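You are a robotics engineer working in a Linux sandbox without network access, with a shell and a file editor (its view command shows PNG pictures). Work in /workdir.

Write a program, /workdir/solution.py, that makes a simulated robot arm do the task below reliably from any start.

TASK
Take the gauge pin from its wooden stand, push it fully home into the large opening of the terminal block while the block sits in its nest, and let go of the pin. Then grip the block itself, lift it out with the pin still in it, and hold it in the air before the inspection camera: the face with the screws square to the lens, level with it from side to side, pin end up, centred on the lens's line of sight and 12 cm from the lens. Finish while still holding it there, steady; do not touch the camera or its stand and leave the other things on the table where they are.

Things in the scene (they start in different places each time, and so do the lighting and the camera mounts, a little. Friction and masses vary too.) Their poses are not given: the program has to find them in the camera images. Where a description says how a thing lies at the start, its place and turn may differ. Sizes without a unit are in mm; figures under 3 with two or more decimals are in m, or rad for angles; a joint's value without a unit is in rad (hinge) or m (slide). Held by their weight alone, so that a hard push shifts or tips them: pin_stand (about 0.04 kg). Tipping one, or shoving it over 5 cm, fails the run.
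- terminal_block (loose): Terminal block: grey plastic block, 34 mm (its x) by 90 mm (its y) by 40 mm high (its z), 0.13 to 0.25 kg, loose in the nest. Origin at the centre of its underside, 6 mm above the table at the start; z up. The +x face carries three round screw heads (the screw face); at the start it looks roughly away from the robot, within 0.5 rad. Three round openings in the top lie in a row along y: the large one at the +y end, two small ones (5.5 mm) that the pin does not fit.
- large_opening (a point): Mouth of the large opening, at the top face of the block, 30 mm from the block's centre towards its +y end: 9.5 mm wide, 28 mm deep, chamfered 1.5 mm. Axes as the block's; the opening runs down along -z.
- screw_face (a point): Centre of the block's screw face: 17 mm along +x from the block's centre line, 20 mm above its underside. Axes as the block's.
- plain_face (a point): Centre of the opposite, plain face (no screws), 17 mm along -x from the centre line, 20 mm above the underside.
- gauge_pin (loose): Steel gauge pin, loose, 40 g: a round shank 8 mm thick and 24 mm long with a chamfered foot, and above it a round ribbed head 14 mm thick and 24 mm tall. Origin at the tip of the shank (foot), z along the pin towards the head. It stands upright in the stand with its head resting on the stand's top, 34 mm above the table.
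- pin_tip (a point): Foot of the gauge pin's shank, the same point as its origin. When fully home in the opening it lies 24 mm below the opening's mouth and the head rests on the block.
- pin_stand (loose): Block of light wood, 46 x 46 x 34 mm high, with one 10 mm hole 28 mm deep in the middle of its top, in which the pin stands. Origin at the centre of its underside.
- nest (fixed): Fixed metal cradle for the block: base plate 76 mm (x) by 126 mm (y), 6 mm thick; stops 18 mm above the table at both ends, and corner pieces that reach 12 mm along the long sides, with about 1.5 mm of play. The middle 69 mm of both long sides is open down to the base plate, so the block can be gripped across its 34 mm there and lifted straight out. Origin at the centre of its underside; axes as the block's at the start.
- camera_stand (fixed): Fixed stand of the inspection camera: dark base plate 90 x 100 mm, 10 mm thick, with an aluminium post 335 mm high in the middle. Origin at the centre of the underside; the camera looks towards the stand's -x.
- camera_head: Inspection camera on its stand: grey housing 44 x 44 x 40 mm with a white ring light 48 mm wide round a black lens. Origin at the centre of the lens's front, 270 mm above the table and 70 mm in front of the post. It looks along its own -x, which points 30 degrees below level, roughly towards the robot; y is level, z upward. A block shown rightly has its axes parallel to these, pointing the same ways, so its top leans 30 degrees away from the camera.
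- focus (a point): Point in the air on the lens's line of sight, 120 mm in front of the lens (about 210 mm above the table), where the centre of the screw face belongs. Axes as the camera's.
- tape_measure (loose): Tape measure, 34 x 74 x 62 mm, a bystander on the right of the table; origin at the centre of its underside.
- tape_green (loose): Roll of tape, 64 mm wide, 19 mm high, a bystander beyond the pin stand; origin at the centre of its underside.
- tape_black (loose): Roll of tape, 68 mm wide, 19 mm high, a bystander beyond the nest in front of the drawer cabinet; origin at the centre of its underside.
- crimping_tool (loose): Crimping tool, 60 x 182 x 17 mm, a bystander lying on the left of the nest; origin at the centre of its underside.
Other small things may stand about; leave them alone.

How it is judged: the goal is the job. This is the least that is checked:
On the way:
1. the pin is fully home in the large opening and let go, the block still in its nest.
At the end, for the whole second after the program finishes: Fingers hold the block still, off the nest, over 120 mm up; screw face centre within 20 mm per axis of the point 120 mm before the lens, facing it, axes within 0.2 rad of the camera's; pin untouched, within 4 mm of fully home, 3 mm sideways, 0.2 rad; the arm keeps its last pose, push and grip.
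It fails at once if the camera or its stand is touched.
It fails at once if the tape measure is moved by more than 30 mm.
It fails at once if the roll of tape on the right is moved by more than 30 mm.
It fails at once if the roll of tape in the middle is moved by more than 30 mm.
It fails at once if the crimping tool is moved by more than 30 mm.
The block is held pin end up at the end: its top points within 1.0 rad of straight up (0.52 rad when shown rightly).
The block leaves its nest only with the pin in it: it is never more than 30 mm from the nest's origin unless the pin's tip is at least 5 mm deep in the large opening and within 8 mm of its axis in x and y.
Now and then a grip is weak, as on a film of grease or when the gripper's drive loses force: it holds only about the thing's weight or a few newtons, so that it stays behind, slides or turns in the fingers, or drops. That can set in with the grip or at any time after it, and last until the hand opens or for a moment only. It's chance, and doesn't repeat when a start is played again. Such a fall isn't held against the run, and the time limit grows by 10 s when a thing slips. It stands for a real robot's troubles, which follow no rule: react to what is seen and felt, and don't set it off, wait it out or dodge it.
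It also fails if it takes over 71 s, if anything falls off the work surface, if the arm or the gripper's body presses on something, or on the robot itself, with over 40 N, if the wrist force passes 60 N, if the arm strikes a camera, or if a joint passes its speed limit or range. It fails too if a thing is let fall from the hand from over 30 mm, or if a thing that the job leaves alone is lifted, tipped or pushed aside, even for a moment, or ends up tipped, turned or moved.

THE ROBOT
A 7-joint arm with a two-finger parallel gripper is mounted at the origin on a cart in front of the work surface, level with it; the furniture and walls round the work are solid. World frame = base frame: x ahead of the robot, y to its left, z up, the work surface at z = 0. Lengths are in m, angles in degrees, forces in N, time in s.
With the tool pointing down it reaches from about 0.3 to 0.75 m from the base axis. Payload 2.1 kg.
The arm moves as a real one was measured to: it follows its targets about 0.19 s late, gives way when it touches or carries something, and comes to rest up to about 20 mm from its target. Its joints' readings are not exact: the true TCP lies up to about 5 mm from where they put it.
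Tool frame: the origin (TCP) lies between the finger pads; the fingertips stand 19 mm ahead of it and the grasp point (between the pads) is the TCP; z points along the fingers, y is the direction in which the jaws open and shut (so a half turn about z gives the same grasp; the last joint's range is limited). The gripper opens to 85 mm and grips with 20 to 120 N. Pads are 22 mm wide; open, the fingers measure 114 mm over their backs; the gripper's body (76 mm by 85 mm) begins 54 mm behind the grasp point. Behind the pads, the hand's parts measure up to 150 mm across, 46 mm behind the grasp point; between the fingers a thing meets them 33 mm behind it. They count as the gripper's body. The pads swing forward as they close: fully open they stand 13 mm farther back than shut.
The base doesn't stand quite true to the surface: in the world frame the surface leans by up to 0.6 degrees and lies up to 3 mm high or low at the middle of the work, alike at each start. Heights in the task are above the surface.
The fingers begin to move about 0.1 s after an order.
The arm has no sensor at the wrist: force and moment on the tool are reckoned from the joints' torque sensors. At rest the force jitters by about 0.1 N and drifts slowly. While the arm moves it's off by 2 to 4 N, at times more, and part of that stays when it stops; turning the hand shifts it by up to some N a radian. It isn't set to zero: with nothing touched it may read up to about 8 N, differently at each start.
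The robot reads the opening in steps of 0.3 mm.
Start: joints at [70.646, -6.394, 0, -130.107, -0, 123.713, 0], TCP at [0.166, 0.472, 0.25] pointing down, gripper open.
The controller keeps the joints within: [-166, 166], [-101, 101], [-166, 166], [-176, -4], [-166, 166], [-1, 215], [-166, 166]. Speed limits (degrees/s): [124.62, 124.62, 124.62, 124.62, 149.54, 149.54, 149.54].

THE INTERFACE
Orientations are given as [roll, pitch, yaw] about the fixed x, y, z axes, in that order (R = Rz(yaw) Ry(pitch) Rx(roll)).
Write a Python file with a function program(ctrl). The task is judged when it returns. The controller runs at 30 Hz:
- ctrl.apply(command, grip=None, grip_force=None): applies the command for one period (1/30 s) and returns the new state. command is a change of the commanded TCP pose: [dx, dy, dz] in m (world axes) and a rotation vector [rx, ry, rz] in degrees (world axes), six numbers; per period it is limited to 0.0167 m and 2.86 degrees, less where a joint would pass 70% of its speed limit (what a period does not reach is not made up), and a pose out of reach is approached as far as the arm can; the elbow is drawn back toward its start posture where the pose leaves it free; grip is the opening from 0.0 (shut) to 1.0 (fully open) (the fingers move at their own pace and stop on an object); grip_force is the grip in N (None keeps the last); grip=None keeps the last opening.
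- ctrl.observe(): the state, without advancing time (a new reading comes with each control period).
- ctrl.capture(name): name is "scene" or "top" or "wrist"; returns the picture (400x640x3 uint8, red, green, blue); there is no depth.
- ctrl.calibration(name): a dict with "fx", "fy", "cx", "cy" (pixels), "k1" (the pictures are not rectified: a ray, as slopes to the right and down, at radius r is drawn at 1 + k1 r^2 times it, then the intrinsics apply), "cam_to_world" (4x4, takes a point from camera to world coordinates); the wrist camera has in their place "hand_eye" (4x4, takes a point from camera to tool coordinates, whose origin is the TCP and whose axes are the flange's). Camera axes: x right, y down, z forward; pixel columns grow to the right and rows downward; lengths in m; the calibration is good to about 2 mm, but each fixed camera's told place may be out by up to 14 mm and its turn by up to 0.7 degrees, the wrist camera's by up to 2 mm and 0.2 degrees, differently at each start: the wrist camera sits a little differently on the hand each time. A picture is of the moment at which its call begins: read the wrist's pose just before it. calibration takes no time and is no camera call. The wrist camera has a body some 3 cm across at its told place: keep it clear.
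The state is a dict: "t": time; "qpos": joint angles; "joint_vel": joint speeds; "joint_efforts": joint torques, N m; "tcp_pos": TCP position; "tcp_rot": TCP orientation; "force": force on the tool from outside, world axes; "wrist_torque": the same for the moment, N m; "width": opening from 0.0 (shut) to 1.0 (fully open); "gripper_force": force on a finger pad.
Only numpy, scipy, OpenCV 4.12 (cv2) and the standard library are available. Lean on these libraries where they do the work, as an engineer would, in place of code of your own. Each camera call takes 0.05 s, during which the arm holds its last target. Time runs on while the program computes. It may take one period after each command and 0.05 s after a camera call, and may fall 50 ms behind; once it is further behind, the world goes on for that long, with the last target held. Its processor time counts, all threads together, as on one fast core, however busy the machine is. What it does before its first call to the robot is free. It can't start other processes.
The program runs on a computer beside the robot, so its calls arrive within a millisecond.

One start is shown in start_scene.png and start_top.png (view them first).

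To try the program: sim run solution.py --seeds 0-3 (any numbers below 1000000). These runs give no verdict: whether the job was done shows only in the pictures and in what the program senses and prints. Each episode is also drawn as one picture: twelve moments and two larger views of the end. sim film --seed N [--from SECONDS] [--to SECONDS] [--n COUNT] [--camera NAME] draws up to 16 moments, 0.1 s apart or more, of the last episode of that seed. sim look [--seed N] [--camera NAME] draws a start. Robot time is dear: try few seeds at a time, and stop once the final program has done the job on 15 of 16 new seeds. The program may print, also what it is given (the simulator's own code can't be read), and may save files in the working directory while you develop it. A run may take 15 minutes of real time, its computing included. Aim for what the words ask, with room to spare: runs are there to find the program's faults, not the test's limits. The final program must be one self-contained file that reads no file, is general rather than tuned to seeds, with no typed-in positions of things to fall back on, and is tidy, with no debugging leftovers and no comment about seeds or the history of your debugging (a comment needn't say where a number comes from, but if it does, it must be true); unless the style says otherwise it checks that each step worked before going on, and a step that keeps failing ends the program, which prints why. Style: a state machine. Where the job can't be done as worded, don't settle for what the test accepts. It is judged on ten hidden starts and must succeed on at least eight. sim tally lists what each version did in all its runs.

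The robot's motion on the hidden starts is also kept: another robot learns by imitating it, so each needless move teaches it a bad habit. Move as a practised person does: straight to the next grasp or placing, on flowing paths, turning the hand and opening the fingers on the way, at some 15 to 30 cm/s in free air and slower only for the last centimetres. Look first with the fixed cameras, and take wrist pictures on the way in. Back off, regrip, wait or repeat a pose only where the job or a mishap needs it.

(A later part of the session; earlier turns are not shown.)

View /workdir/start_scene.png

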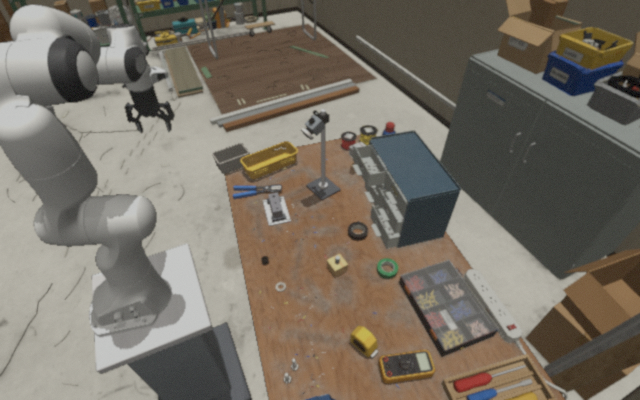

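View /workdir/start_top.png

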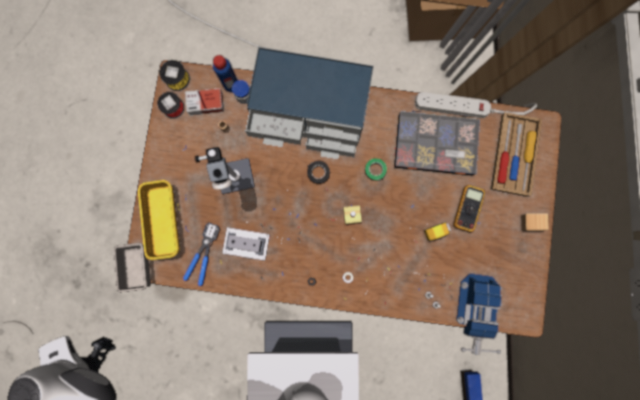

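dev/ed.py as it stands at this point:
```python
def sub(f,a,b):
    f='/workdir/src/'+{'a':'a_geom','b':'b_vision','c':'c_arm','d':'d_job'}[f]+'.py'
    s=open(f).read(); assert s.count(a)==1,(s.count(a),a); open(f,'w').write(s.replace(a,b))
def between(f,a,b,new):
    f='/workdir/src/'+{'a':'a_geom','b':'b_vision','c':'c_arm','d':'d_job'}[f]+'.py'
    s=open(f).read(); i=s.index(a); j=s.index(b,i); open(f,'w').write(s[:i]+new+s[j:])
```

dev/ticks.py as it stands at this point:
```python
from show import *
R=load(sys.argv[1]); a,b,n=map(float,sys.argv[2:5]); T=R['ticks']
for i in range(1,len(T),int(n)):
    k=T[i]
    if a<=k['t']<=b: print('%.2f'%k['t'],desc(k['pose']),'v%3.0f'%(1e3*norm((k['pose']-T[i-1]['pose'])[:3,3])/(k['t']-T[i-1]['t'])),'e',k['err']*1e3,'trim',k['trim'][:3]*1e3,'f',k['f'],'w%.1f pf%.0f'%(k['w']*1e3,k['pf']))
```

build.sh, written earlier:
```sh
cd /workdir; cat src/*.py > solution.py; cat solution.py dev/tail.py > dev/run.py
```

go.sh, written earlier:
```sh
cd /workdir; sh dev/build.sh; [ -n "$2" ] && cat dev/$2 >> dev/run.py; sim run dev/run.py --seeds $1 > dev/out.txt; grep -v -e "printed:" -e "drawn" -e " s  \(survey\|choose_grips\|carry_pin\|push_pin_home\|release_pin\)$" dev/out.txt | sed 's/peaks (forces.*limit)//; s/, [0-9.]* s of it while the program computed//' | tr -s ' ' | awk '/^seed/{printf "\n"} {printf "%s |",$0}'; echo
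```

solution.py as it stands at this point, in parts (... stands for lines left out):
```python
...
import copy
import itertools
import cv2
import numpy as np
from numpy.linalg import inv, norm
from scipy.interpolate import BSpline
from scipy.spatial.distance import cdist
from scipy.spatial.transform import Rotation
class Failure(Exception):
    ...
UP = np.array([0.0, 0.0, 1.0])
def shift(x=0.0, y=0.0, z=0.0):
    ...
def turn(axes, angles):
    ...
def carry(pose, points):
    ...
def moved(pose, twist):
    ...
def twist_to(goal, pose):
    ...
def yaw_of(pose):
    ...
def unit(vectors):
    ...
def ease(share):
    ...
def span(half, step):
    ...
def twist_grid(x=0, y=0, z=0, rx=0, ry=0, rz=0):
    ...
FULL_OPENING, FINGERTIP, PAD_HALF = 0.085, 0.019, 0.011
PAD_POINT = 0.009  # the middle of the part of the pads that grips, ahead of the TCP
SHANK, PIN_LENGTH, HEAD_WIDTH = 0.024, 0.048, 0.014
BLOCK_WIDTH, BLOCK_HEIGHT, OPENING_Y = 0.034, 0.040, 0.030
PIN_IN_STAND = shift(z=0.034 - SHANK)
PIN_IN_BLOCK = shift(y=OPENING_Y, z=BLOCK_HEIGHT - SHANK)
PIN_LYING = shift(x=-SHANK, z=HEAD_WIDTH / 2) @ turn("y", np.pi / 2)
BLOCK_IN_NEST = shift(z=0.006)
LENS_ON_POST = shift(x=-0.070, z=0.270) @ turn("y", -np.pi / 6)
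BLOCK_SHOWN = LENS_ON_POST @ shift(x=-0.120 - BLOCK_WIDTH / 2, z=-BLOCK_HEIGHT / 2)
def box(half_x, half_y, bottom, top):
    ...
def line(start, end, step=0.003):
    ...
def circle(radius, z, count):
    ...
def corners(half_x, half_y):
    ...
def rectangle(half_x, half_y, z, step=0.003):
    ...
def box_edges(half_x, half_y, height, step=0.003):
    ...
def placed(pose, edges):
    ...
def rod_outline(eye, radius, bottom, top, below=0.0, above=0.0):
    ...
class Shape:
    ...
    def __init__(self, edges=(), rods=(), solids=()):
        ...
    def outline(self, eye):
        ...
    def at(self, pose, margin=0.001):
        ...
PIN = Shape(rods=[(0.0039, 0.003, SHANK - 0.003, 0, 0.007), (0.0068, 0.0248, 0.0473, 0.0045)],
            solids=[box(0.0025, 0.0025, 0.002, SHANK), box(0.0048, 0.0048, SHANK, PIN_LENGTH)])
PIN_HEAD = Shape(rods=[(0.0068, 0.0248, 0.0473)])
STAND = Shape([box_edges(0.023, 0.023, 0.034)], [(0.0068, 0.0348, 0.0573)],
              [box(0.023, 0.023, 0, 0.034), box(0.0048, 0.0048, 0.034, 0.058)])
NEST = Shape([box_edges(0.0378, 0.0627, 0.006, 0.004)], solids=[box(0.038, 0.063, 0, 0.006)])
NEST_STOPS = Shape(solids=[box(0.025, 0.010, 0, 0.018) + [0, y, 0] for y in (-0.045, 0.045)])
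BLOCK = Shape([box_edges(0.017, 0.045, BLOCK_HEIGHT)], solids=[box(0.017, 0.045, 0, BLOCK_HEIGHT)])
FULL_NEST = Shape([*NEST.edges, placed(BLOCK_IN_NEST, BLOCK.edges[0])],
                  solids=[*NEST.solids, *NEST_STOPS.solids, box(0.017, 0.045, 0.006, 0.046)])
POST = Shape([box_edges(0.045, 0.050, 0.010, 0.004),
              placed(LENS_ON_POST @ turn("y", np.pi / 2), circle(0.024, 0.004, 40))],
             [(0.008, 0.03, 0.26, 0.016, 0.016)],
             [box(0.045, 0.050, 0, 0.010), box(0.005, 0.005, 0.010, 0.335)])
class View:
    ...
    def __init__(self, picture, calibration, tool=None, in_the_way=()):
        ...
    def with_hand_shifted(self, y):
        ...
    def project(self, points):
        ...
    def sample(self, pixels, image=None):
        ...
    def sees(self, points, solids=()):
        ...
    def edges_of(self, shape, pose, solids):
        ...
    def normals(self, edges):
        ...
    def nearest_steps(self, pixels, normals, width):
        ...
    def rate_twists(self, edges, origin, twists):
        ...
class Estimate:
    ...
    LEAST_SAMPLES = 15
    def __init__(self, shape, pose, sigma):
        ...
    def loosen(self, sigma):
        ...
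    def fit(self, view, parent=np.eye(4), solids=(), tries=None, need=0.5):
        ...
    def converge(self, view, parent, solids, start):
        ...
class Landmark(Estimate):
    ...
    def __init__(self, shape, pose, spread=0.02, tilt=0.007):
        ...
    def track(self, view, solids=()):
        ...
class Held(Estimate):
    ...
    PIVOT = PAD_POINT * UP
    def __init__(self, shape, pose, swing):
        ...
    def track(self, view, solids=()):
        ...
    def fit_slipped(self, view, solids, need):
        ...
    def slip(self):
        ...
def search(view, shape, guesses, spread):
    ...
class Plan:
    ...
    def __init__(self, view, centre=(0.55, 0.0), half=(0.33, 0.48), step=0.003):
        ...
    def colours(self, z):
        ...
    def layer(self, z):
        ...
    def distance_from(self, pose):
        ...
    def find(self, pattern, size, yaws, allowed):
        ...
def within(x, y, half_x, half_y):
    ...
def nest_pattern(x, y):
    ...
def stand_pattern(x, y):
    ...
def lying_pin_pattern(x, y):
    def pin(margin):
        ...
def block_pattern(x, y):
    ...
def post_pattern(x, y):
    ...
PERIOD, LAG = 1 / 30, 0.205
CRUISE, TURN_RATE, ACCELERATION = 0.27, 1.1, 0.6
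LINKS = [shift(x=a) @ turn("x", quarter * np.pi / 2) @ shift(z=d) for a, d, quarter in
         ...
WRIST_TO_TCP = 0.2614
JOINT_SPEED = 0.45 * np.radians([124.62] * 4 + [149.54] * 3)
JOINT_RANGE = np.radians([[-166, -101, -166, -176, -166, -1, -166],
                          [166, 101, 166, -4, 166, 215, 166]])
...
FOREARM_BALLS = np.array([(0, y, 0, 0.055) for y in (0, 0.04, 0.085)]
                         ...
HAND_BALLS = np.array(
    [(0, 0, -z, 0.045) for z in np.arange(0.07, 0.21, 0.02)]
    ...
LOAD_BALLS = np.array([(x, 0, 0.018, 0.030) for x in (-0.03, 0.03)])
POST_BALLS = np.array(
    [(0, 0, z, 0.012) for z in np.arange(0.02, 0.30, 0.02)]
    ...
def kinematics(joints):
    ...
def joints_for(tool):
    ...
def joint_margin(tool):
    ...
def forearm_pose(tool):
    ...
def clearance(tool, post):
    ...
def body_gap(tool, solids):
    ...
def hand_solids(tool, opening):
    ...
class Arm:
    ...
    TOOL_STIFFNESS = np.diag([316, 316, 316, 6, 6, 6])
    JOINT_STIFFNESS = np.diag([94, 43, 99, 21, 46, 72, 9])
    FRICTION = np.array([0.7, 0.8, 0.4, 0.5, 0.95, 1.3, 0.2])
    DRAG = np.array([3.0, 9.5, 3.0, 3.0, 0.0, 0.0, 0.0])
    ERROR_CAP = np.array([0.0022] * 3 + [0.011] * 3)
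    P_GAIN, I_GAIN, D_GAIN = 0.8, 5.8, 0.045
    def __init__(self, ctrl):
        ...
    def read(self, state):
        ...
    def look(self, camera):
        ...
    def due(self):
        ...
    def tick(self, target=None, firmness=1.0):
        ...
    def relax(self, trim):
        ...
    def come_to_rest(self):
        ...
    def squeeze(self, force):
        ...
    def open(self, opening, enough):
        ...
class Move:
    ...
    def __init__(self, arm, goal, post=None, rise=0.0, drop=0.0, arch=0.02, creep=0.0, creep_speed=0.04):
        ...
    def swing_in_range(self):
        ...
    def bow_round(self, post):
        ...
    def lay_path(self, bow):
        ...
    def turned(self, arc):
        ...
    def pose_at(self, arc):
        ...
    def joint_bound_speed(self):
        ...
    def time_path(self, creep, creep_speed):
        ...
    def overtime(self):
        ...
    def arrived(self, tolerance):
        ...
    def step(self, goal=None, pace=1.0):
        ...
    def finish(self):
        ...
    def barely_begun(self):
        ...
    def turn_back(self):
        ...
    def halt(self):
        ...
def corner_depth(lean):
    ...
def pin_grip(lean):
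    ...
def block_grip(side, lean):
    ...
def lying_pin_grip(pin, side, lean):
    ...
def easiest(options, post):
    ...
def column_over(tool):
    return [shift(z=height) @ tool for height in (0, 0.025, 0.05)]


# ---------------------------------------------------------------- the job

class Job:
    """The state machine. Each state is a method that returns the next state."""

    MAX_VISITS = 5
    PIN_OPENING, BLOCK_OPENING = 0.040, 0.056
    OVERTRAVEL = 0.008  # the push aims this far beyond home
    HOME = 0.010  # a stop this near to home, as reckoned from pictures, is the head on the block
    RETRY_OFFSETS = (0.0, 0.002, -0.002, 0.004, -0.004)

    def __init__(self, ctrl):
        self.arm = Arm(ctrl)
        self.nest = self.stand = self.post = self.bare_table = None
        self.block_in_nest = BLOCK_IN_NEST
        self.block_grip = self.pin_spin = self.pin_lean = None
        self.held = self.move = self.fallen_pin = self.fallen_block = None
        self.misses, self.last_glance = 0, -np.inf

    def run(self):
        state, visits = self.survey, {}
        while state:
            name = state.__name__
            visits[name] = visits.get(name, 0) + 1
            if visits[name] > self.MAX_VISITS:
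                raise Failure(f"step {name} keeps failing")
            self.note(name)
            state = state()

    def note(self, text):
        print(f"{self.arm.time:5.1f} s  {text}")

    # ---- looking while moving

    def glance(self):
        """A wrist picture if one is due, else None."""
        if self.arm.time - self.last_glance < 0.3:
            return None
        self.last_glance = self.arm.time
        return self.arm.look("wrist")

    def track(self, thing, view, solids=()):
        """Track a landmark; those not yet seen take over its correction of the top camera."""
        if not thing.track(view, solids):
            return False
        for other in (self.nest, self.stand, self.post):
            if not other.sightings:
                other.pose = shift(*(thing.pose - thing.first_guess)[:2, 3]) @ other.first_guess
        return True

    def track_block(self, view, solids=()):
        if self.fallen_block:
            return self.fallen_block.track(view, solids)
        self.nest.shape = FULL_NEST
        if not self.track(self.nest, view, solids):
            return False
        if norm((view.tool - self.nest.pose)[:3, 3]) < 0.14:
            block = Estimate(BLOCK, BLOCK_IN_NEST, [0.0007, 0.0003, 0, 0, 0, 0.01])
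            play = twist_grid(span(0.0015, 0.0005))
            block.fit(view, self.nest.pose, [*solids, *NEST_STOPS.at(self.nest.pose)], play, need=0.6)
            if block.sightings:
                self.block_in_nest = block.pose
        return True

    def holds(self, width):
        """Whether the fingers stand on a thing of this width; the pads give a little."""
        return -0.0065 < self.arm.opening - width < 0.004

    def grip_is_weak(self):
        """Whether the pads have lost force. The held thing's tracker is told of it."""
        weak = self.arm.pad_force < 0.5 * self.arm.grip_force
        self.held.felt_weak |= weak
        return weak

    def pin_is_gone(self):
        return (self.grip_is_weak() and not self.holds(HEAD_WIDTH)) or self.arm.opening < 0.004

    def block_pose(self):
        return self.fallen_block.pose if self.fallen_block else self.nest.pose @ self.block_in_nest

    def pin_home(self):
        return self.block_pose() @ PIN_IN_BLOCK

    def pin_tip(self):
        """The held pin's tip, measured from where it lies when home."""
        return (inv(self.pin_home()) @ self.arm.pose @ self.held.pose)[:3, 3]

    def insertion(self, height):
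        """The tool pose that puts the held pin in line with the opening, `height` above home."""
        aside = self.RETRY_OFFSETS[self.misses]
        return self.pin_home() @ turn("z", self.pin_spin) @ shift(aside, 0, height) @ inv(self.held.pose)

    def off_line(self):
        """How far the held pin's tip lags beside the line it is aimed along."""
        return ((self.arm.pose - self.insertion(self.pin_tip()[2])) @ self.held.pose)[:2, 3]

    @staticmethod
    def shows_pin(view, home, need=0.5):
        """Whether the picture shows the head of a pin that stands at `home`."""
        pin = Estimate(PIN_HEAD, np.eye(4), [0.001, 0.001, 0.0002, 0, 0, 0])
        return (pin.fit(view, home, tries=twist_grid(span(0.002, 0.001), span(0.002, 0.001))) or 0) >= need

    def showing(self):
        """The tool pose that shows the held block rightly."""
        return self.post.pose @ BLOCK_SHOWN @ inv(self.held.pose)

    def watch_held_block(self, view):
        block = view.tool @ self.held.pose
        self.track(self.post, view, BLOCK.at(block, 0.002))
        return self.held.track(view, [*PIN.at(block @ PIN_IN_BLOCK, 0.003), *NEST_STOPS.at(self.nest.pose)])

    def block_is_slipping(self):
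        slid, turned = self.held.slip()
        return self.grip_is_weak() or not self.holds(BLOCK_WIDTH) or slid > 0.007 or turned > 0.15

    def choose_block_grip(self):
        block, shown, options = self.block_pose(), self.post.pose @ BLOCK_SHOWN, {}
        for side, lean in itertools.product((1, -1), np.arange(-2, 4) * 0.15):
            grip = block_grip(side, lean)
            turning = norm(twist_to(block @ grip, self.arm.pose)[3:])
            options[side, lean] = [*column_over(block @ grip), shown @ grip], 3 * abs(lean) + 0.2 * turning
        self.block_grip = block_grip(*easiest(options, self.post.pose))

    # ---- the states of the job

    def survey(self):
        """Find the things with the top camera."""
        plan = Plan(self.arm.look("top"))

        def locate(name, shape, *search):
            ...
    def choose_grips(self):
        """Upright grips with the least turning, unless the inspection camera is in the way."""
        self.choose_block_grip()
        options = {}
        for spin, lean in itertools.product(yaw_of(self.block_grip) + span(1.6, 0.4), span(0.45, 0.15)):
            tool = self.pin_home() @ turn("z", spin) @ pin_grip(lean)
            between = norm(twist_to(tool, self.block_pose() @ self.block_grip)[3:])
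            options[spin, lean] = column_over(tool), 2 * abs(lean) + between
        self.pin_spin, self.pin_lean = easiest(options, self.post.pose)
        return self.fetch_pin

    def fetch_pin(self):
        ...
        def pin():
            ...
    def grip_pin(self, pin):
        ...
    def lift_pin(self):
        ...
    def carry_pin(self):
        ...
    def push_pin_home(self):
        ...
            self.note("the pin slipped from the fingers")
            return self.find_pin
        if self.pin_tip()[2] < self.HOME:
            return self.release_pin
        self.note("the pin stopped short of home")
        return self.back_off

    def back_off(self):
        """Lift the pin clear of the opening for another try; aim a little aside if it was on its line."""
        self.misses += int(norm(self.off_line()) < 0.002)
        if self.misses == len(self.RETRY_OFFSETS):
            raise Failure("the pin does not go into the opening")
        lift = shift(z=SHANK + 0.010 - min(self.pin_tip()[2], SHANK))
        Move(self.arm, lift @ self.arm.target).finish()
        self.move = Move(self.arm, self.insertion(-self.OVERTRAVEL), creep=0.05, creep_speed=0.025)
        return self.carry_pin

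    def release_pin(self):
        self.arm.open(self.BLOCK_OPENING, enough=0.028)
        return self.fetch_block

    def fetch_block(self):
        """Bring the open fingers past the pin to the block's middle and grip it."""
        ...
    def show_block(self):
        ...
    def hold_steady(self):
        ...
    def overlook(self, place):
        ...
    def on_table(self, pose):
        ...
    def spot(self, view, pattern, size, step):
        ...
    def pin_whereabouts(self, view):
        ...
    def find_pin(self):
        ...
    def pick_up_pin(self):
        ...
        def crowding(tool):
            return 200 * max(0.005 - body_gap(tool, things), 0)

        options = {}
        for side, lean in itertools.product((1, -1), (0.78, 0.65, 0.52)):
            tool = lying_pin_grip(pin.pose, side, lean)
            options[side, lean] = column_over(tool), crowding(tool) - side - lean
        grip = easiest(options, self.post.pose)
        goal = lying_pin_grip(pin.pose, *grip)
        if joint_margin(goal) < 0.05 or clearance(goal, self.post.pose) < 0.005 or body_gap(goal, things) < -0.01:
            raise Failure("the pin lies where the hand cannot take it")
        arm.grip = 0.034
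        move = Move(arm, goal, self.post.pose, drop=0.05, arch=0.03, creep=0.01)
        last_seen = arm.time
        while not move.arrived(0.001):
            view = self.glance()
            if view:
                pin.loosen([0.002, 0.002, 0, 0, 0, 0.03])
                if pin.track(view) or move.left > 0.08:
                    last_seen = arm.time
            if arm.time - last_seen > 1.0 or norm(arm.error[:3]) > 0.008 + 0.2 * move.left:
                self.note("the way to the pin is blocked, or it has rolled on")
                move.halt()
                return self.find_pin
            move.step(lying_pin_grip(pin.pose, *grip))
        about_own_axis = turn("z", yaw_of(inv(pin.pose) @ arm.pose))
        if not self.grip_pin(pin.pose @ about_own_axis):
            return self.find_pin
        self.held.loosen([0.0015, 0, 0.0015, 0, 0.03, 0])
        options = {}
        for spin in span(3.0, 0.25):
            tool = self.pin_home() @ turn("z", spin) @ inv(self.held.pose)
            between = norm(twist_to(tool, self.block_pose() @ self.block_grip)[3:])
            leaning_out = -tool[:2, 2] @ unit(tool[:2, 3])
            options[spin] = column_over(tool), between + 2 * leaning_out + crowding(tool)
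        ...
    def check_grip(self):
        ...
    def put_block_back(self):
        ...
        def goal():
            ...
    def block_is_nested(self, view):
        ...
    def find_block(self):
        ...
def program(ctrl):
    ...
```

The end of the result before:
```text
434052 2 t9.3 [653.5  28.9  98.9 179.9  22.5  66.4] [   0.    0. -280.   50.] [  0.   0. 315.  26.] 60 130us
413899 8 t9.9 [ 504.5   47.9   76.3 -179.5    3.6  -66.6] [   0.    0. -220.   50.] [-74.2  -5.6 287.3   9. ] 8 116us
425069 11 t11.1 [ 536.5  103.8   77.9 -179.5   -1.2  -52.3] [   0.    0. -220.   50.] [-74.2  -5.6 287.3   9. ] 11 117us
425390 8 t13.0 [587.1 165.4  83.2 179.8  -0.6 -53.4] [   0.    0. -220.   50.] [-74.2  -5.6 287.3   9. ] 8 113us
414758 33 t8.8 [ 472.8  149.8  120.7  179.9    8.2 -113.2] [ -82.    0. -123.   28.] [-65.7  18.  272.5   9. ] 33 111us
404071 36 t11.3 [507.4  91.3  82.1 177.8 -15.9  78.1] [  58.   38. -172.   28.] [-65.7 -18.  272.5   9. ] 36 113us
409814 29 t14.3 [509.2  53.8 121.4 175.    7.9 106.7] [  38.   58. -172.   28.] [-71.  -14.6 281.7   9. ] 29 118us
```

```bash
cd /workdir/dev && python3 - <<'E'
from ed import *
sub('d','''            tool = self.pin_home() @ turn("z", spin) @ pin_grip(lean)
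            between = norm(twist_to(tool, self.block_pose() @ self.block_grip)[3:])
            options[spin, lean] = column_over(tool), 2 * abs(lean) + between
''','''            tools, turning = self.on_to_block(self.pin_home() @ turn("z", spin) @ pin_grip(lean))
            options[spin, lean] = tools, 2 * abs(lean) + turning
''')
sub('d','''            between = norm(twist_to(tool, self.block_pose() @ self.block_grip)[3:])
            leaning_out = -tool[:2, 2] @ unit(tool[:2, 3])
            options[spin] = column_over(tool), between + 2 * leaning_out + crowding(tool)
''','''            tools, turning = self.on_to_block(tool)
            leaning_out = -tool[:2, 2] @ unit(tool[:2, 3])
            options[spin] = tools, turning + 2 * leaning_out + crowding(tool)
''')
sub('d','''    # ---- the states of the job
''','''    def on_to_block(self, seating):
        """Tool poses from seating the pin to half-way to the block's grip, and the turn between the grips."""
        way = twist_to(self.block_pose() @ self.block_grip, seating)
        return [*column_over(seating), shift(z=0.02) @ moved(seating, way / 2)], norm(way[3:])

    # ---- the states of the job
''')
E
sh go.sh 105,114,138
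```

```text

seed 105: ran (26.87 s) | : {'wrist_N': 15.72, 'joint_speed': 0.54} | key 425069 | grip yaw -1.57 lean 0.30 | pin spin 0.03 lean -0.30 | 10.5 s the pin stopped short of home | entry [1.8 0.1] home [ 5. 0.9 23.3] | 10.5 s back_off | 14.1 s the pin stopped short of home | entry [7.8 1.3] home [ 7.8 1.3 25.4] | 14.1 s back_off | 17.7 s the pin stopped short of home | entry [7.6 1.4] home [ 7.6 1.4 25.3] | 17.7 s back_off | 21.4 s the pin stopped short of home | entry [9.2 1.6] home [ 9.2 1.6 25.3] | 21.4 s back_off | 25.1 s the pin stopped short of home | entry [8.6 1. ] home [ 8.6 1. 25.2] | 25.1 s back_off | gap 37 vend 19.5 | Stopped: step carry_pin keeps failing |
seed 114: ran (16.54 s) | : {'wrist_N': 9.09, 'joint_speed': 0.55} | key 413899 | grip yaw -1.57 lean 0.30 | pin spin -1.97 lean 0.30 | entry [-0.4 -1.2] home [1.7 0.2 2.2] | 10.2 s fetch_block | 12.0 s show_block | 15.1 s done: block within 1.4 mm and 0.003 rad  | gap 33 vend 0.9 |
seed 138: ran (16.56 s) | : {'wrist_N': 8.37, 'joint_speed': 0.56} | key 425390 | grip yaw -1.57 lean 0.30 | pin spin -1.57 lean 0.45 | entry [-1.3 -1. ] home [ 0.3 -0.3 1.6] | 10.2 s fetch_block | 11.7 s show_block | 15.1 s done: block within 0.9 mm and 0.002 rad  | gap 35 vend 1.3 |3 run |
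```

```bash
cd /workdir/dev && python3 show.py 425069 | sed -n 20,110p; python3 ticks.py 425069 9 14.2 3
```

```text
19 6.13 STAND  0.97 ok T [ 553.2 -298.7    1.6   -0.8   -0.     4.7] [0.3 0.1 0.3]
20 7.18 PIN    1.00 ok T [ -12.1   -1.6   48.3 -179.9  -17.4   -0. ] [0.3 0.2 0.5]
21 7.50 PIN    0.93 ok   [ -12.1   -1.6   48.3 -180.   -17.4   -0.1] [0.3 0.1 0.5]
22 7.82 PIN    0.95 ok   [ -12.2   -1.6   48.3 -180.   -17.5   -0.1] [0.2 0.1 0.5]
23 8.13 PIN    0.95 ok   [ -12.2   -1.6   48.3 -180.   -17.5   -0.1] [0.2 0.1 0.5]
23 8.13 FULL_NEST 0.90 ok T [531.   89.3   0.5  -0.4  -0.3   1.6] [0.3 0.4 0.5]
24 8.45 PIN    0.97 ok   [ -12.2   -1.6   48.3 -180.   -17.5   -0.1] [0.2 0.1 0.5]
24 8.45 FULL_NEST 0.83 ok T [533.1  91.6   1.3  -0.4  -0.3   1.6] [0.2 0.2 0.4]
25 8.77 PIN    0.97 ok   [ -12.2   -1.6   48.3 -180.   -17.5   -0.1] [0.2 0.1 0.5]
25 8.77 FULL_NEST 0.76 ok T [535.4  92.9   1.4  -0.4  -0.3   1.9] [0.2 0.1 0.3]
25 8.77 BLOCK  0.85 ok T [ 0.   0.1  6.   0.  -0.  -0.1] [0.1 0.2 0. ]
26 9.08 PIN    0.85 ok   [ -12.2   -1.6   48.4 -180.   -17.5   -0.1] [0.2 0.1 0.5]
26 9.08 FULL_NEST 0.78 ok T [536.9  93.    0.7  -0.4  -0.4   1.7] [0.2 0.1 0.3]
26 9.08 BLOCK  0.96 ok T [-0.1 -0.   6.   0.  -0.  -0.1] [0.1 0.1 0. ]
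27 11.03 PIN    0.47 --   [ -12.2   -1.6   48.4 -180.   -17.5   -0.1] [0.3 0.2 0.5]
27 11.03 PIN    0.89 ok T [ -12.1   -1.5   45.8 -180.   -17.6   -0.1] [0.4 0.2 0.7]
27 11.03 FULL_NEST 0.74 ok T [536.8  93.3   1.2  -0.3  -0.5   1.7] [0.2 0.1 0.3]
27 11.03 BLOCK  0.94 ok T [-0.1 -0.1  6.  -0.  -0.   0. ] [0.1 0.1 0. ]
28 14.55 PIN    0.83 ok   [ -12.1   -1.5   45.7 -180.   -17.6   -0.1] [0.4 0.1 0.6]
28 14.55 FULL_NEST 0.71 ok T [536.8  93.1   1.3  -0.2  -0.6   1.7] [0.2 0.1 0.2]
28 14.55 BLOCK  0.90 ok T [-0.1 -0.1  6.   0.  -0.   0.1] [0.1 0.1 0. ]
29 18.23 PIN    0.78 ok   [ -12.2   -1.5   45.6 -180.   -17.7   -0.1] [0.3 0.1 0.6]
29 18.23 PIN    0.86 -- T [ -12.8   -1.5   48.5 -179.9  -17.3   -0. ] [3.6 2.  9.4]
29 18.23 FULL_NEST 0.72 ok T [536.8  93.1   1.3  -0.2  -0.6   1.7] [0.2 0.1 0.2]
29 18.23 BLOCK  0.92 ok T [-0.1 -0.1  6.  -0.   0.   0.1] [0.1 0.1 0. ]
30 21.85 PIN    0.97 ok   [ -12.3   -1.5   45.6 -180.   -17.8   -0.2] [0.3 0.1 0.6]
30 21.85 FULL_NEST 0.66 ok T [536.6  93.    1.4  -0.2  -0.6   1.7] [0.2 0.1 0.2]
30 21.85 BLOCK  0.89 ok T [-0.  -0.1  6.  -0.  -0.   0.1] [0.1 0.1 0. ]
9.02 [532.3 103.8 125.8 179.6 -17.8   3.5] v113 e [-1.5  1.2  2.2 -1.5  0.6 -3.7] trim [ 13.2 -16.7  -3. ] f [ 2.4 -0.7  4.6] w12.9 pf18
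9.17 [531.7 116.1 116.9 179.5 -17.3   3.3] v 98 e [-1.1  2.4  3.8  2.6 -6.5  1.7] trim [ 12.8 -16.2  -2.4] f [ 2.  -0.1  3.8] w12.9 pf18
9.27 [531.7 120.6 111.5 179.5 -17.3   3.3] v 58 e [-0.4  1.2  3.4  1.7 -9.7  2.4] trim [ 12.6 -15.6  -1.6] f [ 2.1 -0.7  3.4] w12.9 pf18
9.37 [532.8 120.7 106.4 179.5 -17.7   3.3] v 54 e [-0.9  0.5  2.   2.1 -4.6  0.9] trim [ 12.3 -15.4  -0.7] f [ 2.6 -0.1  4.2] w12.9 pf18
9.47 [533.2 118.9 101.4 179.5 -17.7   3.1] v 50 e [-1.   2.2  2.   2.9 -2.7  3.1] trim [ 11.8 -14.6   0.3] f [2.8 0.5 3.4] w12.9 pf18
9.57 [533.4 118.7  98.3 179.5 -17.8   3.2] v 22 e [-1.   3.1  1.9  2.1 -2.8  3.4] trim [ 11.2 -13.3   1.4] f [2.5 0.1 4. ] w12.9 pf18
9.67 [534.  120.3  98.4 179.6 -18.    3.2] v 20 e [-1.4  2.   0.4  0.5  0.8  1.7] trim [ 10.5 -12.    2. ] f [2.7 0.  3.4] w12.9 pf18
9.77 [533.7 121.7  98.5 179.6 -18.1   3.4] v  9 e [-1.2  0.2 -0.6  0.1  1.7 -1.4] trim [  9.7 -11.6   1.8] f [ 2.7 -0.1  3.2] w12.9 pf18
9.87 [533.7 121.7  98.5 179.6 -18.1   3.4] v  3 e [-1.1 -0.2 -0.6  0.1  1.6 -2.2] trim [  9.1 -11.7   1.4] f [ 2.7 -0.3  3.2] w12.9 pf18
9.97 [533.8 121.2  98.4 179.6 -18.1   3.4] v  6 e [-1.2  0.3 -0.6  0.4  1.6 -1.5] trim [  8.5 -11.6   1. ] f [2.7 0.1 2.9] w12.9 pf18
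10.07 [533.7 120.8  98.  179.5 -18.    3.4] v  7 e [-1.2  0.8 -0.5  1.8  1.5 -1.1] trim [  7.9 -11.3   0.8] f [2.8 0.1 4.2] w12.9 pf18
10.17 [534.  121.6  97.5 179.5 -18.2   3.3] v 11 e [-1.2  0.4 -1.3  2.2  2.6  0. ] trim [  7.4 -11.1   0.4] f [ 2.6 -0.6  5.3] w12.9 pf19
10.27 [534.  122.2  95.7 179.6 -18.2   3.2] v 23 e [-1.3 -0.4 -2.9  1.3  4.1  0.8] trim [  6.8 -11.1  -0.6] f [ 1.4 -0.7 10.4] w11.4 pf61
10.37 [535.5 122.6  95.7 179.7 -18.6   3.2] v 16 e [-2.4 -0.8 -5.5 -1.   9.   0.5] trim [  6.  -11.4  -1.7] f [ 0.2 -0.5 12.7] w11.4 pf60
10.47 [536.4 122.7  95.6 179.8 -18.8   3.2] v  6 e [-3.5 -1.1 -9.1 -2.7 14.3  0.5] trim [  5.  -11.9  -3.1] f [-0.2 -0.8 16.7] w11.4 pf60
10.57 [536.8 122.8  95.5 179.7 -19.    3.2] v  3 e [-0.1 -0.   0.   0.   0.7 -0.2] trim [  7.7 -11.2   0.7] f [-1.3 -0.8 19.2] w11.4 pf61
10.67 [537.6 123.1  96.6 179.8 -19.2   3.3] v 20 e [-0.8 -0.3 -0.4 -0.6  3.9 -0.8] trim [  7.6 -11.2   0.6] f [1.6 0.2 2.5] w11.4 pf59
10.77 [537.6 122.3  99.4 179.8 -19.2   3. ] v 36 e [-1.1 -0.  -1.5 -0.3  5.1  0.9] trim [  7.1 -11.3   0.1] f [ 2.3 -0.3  1.8] w11.4 pf59
10.87 [537.4 121.3 103.3 179.8 -19.1   2.7] v 40 e [-0.9  1.2 -0.2 -0.4  3.8  8.1] trim [  6.5 -10.9  -0.3] f [2.2 0.1 1.8] w11.4 pf59
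10.97 [537.3 122.  106.3 179.7 -19.1   2.9] v 26 e [-0.8  1.1  0.4  0.   3.   7.1] trim [  6.  -10.1  -0.1] f [ 2.5 -0.1  2. ] w11.4 pf59
11.12 [536.6 123.8 107.1 179.8 -19.    3.1] v 10 e [-0.3 -0.9 -1.1 -0.9  2.2  1.5] trim [  5.7 -10.1  -0.5] f [ 3.  -0.7  2.1] w11.4 pf59
11.22 [535.4 123.5 106.2 179.8 -18.9   3.2] v 18 e [ 0.7 -0.8 -0.3 -0.7  0.2  0.6] trim [  5.8 -10.5  -0.7] f [ 3.2 -0.8  2.7] w11.4 pf59
11.32 [534.2 123.3 104.  179.7 -18.6   3.2] v 28 e [ 2.  -0.6  0.9  0.1 -3.3  0.8] trim [  6.6 -10.8  -0.6] f [ 3.3 -0.5  3. ] w11.4 pf59
11.42 [533.9 123.4 101.3 179.7 -18.6   3.2] v 26 e [ 2.6 -0.6  0.6  0.9 -6.7  1.4] trim [  7.8 -11.1  -0.2] f [ 2.6 -0.3  3.7] w11.4 pf59
11.52 [534.5 123.4  98.9 179.8 -18.7   3.2] v 23 e [ 2.1 -0.7  0.1 -0.6 -4.7  1.9] trim [  9.  -11.5  -0. ] f [ 2.2 -0.5  3.9] w11.4 pf59
11.62 [534.6 123.2  97.  179.9 -18.8   3.2] v 16 e [ 1.7 -0.5  0.4 -2.2 -3.   2.5] trim [ 10.1 -11.8   0.1] f [ 2.4 -0.7  4.4] w11.4 pf59
11.72 [534.9 123.2  96.7 179.9 -18.8   3.2] v  6 e [ 1.6 -0.4  0.7 -2.9 -2.6  2.9] trim [ 11.  -12.1   0.5] f [ 2.5 -0.5  4.5] w11.4 pf59
11.82 [535.3 122.7  96.9 179.9 -18.9   3.2] v  7 e [ 1.2 -0.1  0.3 -3.2 -1.1  2.5] trim [ 11.8 -12.2   0.7] f [ 2.4 -0.3  3.6] w11.4 pf59
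11.92 [535.4 122.   96.9 179.9 -18.9   3.3] v  6 e [ 1.   0.6  0.3 -2.2 -0.8  2. ] trim [ 12.4 -12.    0.9] f [ 2.4 -0.1  3.1] w11.4 pf59
12.02 [535.5 121.9  96.9 179.8 -18.9   3.4] v  2 e [ 0.9  1.   0.2 -1.2 -0.6  1.2] trim [ 12.9 -11.5   1. ] f [2.6 0.2 2.9] w11.4 pf59
12.12 [535.3 122.5  96.9 179.8 -18.9   3.5] v  7 e [ 0.9  0.5  0.2 -0.6 -0.4 -0.3] trim [ 13.4 -11.1   1.1] f [ 2.7 -0.1  2.8] w11.4 pf59
12.22 [535.2 123.   96.9 179.8 -18.9   3.5] v  3 e [ 1.1 -0.1  0.2 -0.2 -0.3 -1.6] trim [ 14.  -11.    1.2] f [ 2.6 -0.1  2.5] w11.4 pf59
12.32 [535.4 122.9  97.1 179.7 -18.9   3.5] v  5 e [ 1.  -0.2  0.1  0.3 -0.  -2. ] trim [ 14.6 -11.1   1.3] f [ 2.7 -0.1  2.5] w11.4 pf59
12.42 [535.9 122.5  97.3 179.7 -19.    3.5] v  7 e [ 0.6  0.2 -0.1  0.7  0.6 -1.8] trim [ 15.1 -11.1   1.3] f [ 2.9 -0.   2.2] w11.4 pf59
12.52 [536.2 122.3  97.6 179.7 -19.    3.6] v  3 e [ 0.2  0.5 -0.4  1.1  1.4 -1.7] trim [ 15.3 -10.8   1.1] f [ 2.8 -0.1  2. ] w11.4 pf59
12.62 [536.3 122.5  97.6 179.7 -19.    3.6] v  3 e [ 0.1  0.4 -0.5  1.2  1.7 -2. ] trim [ 15.3 -10.6   0.8] f [ 2.8 -0.2  2.2] w11.4 pf59
12.72 [536.2 122.8  97.6 179.7 -19.    3.6] v  3 e [ 0.1  0.1 -0.5  1.3  1.7 -2.3] trim [ 15.4 -10.4   0.5] f [ 2.9 -0.3  2. ] w11.4 pf59
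12.82 [536.2 122.9  97.4 179.7 -19.    3.5] v  2 e [ 0.2 -0.1 -0.4  0.6  1.3 -1.4] trim [ 15.5 -10.5   0.3] f [ 3.  -0.3  2. ] w11.4 pf59
12.92 [536.3 122.8  97.2 179.7 -19.    3.5] v  3 e [ 0.1 -0.1 -0.2  0.1  0.8 -0.8] trim [ 15.6 -10.5   0.2] f [ 3.2 -0.4  2. ] w11.4 pf59
13.02 [536.4 122.7  97.1 179.7 -19.    3.4] v  2 e [-0.   0.1 -0.   0.1  0.6 -0.5] trim [ 15.6 -10.5   0.1] f [ 3.1 -0.4  2. ] w11.4 pf59
13.12 [536.4 122.7  97.  179.7 -19.    3.4] v  1 e [-0.1  0.1  0.1  0.1  0.4 -0.1] trim [ 15.6 -10.4   0.1] f [ 3.1 -0.3  1.8] w11.4 pf59
13.22 [536.4 122.9  97.1 179.8 -19.    3.4] v  2 e [-0.1  0.   0.1 -0.1  0.3 -0.1] trim [ 15.5 -10.4   0.2] f [ 3.1 -0.2  1.9] w11.4 pf59
13.32 [536.4 123.   97.1 179.8 -19.    3.4] v  1 e [-0.1 -0.1  0.  -0.1  0.3 -0.2] trim [ 15.5 -10.4   0.2] f [ 3.1 -0.3  2. ] w11.4 pf59
13.42 [536.5 122.9  97.1 179.8 -19.    3.4] v  1 e [-0.1 -0.1  0.  -0.1  0.3 -0.1] trim [ 15.5 -10.5   0.2] f [ 3.  -0.4  2. ] w11.4 pf59
13.52 [536.4 122.8  96.8 179.7 -18.9   3.4] v  5 e [-0.1 -0.   0.1  0.   0.1 -0. ] trim [ 15.4 -10.5   0.2] f [ 3.1 -0.4  2.1] w11.4 pf59
13.62 [536.8 122.8  96.5 179.7 -18.9   3.4] v  8 e [-0.2  0.1  0.   0.3 -0.3  0.4] trim [ 15.3 -10.5   0.3] f [ 2.7 -0.3  3.7] w11.4 pf59
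13.72 [537.6 122.9  96.4 179.7 -19.    3.4] v 10 e [-1.2 -0.  -1.5  0.8  1.2  0.3] trim [ 14.9 -10.5  -0.2] f [ 2.  -0.9  5.8] w11.4 pf59
13.82 [538.5 123.2  96.2 179.7 -19.1   3.4] v 10 e [-2.3 -0.4 -3.8  0.4  4.4  0.3] trim [ 14.  -10.6  -1.4] f [ 1.1 -0.8  8.4] w11.4 pf59
13.92 [539.2 123.3  96.  179.9 -19.3   3.3] v  6 e [-3.3 -0.7 -6.  -2.   8.5  1.6] trim [ 12.8 -11.   -2.7] f [ 0.4 -0.6 11.9] w11.4 pf60
14.02 [539.5 123.3  95.8 179.9 -19.3   3.2] v  2 e [-4.  -0.8 -8.3 -3.7 11.6  2.7] trim [ 11.6 -11.3  -4.4] f [-0.3 -0.8 15. ] w11.4 pf60
14.12 [539.6 123.3  95.6 179.9 -19.3   3.2] v  2 e [-0.  -0.   0.   0.  -0.   0.1] trim [ 15.3 -10.5   0.3] f [-0.8 -1.2 17.4] w11.4 pf60
```

```bash
cd /workdir/dev && grep -n "on_to_block\|def forearm_pose" ../src/*.py && python3 - <<'E'
from ed import *
between('d','    def back_off(self):','    def release_pin','''    def back_off(self):
        """Lift the pin clear and line it up anew: first from fresh pictures, then aiming a little aside."""
        self.misses += 1
        if self.misses == len(self.RETRY_OFFSETS):
            raise Failure("the pin does not go into the opening")
        depth = max(SHANK - self.pin_tip()[2], 0)
        Move(self.arm, self.insertion(SHANK + 0.010), rise=depth + 0.002, arch=0.0).finish()
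        self.move = Move(self.arm, self.insertion(-self.OVERTRAVEL), creep=0.05, creep_speed=0.03)
        return self.carry_pin

''')
sub('d','RETRY_OFFSETS = (0.0, 0.002, -0.002, 0.004, -0.004)','RETRY_OFFSETS = (0.0, 0.0, -0.002, 0.002)  # toward or away from the wrist camera, where it judges worst')
sub('d','< 0.0016\n','< (0.0008 if self.misses else 0.0013)\n')
sub('d','MAX_VISITS = 5','MAX_VISITS = 6')
E
sh build.sh; cd ..; sim film --seed 5 --from 14 --to 22 --n 9 --camera wrist; sim film --seed 8 --from 11 --to 19 --n 9 --camera wrist; sim film --seed 9 --from 12 --to 20 --n 9 --camera wrist
```

```text
../src/c_arm.py:66:def forearm_pose(tool):
../src/d_job.py:176:    def on_to_block(self, seating):
../src/d_job.py:207:            tools, turning = self.on_to_block(self.pin_home() @ turn("z", spin) @ pin_grip(lean))
../src/d_job.py:486:            tools, turning = self.on_to_block(tool)
picture: /workdir/pics/part_3_5.png
picture: /workdir/pics/part_4_8.png
picture: /workdir/pics/part_5_9.png
```

View /workdir/pics/part_3_5.png

View /workdir/pics/part_4_8.png

View /workdir/pics/part_5_9.png

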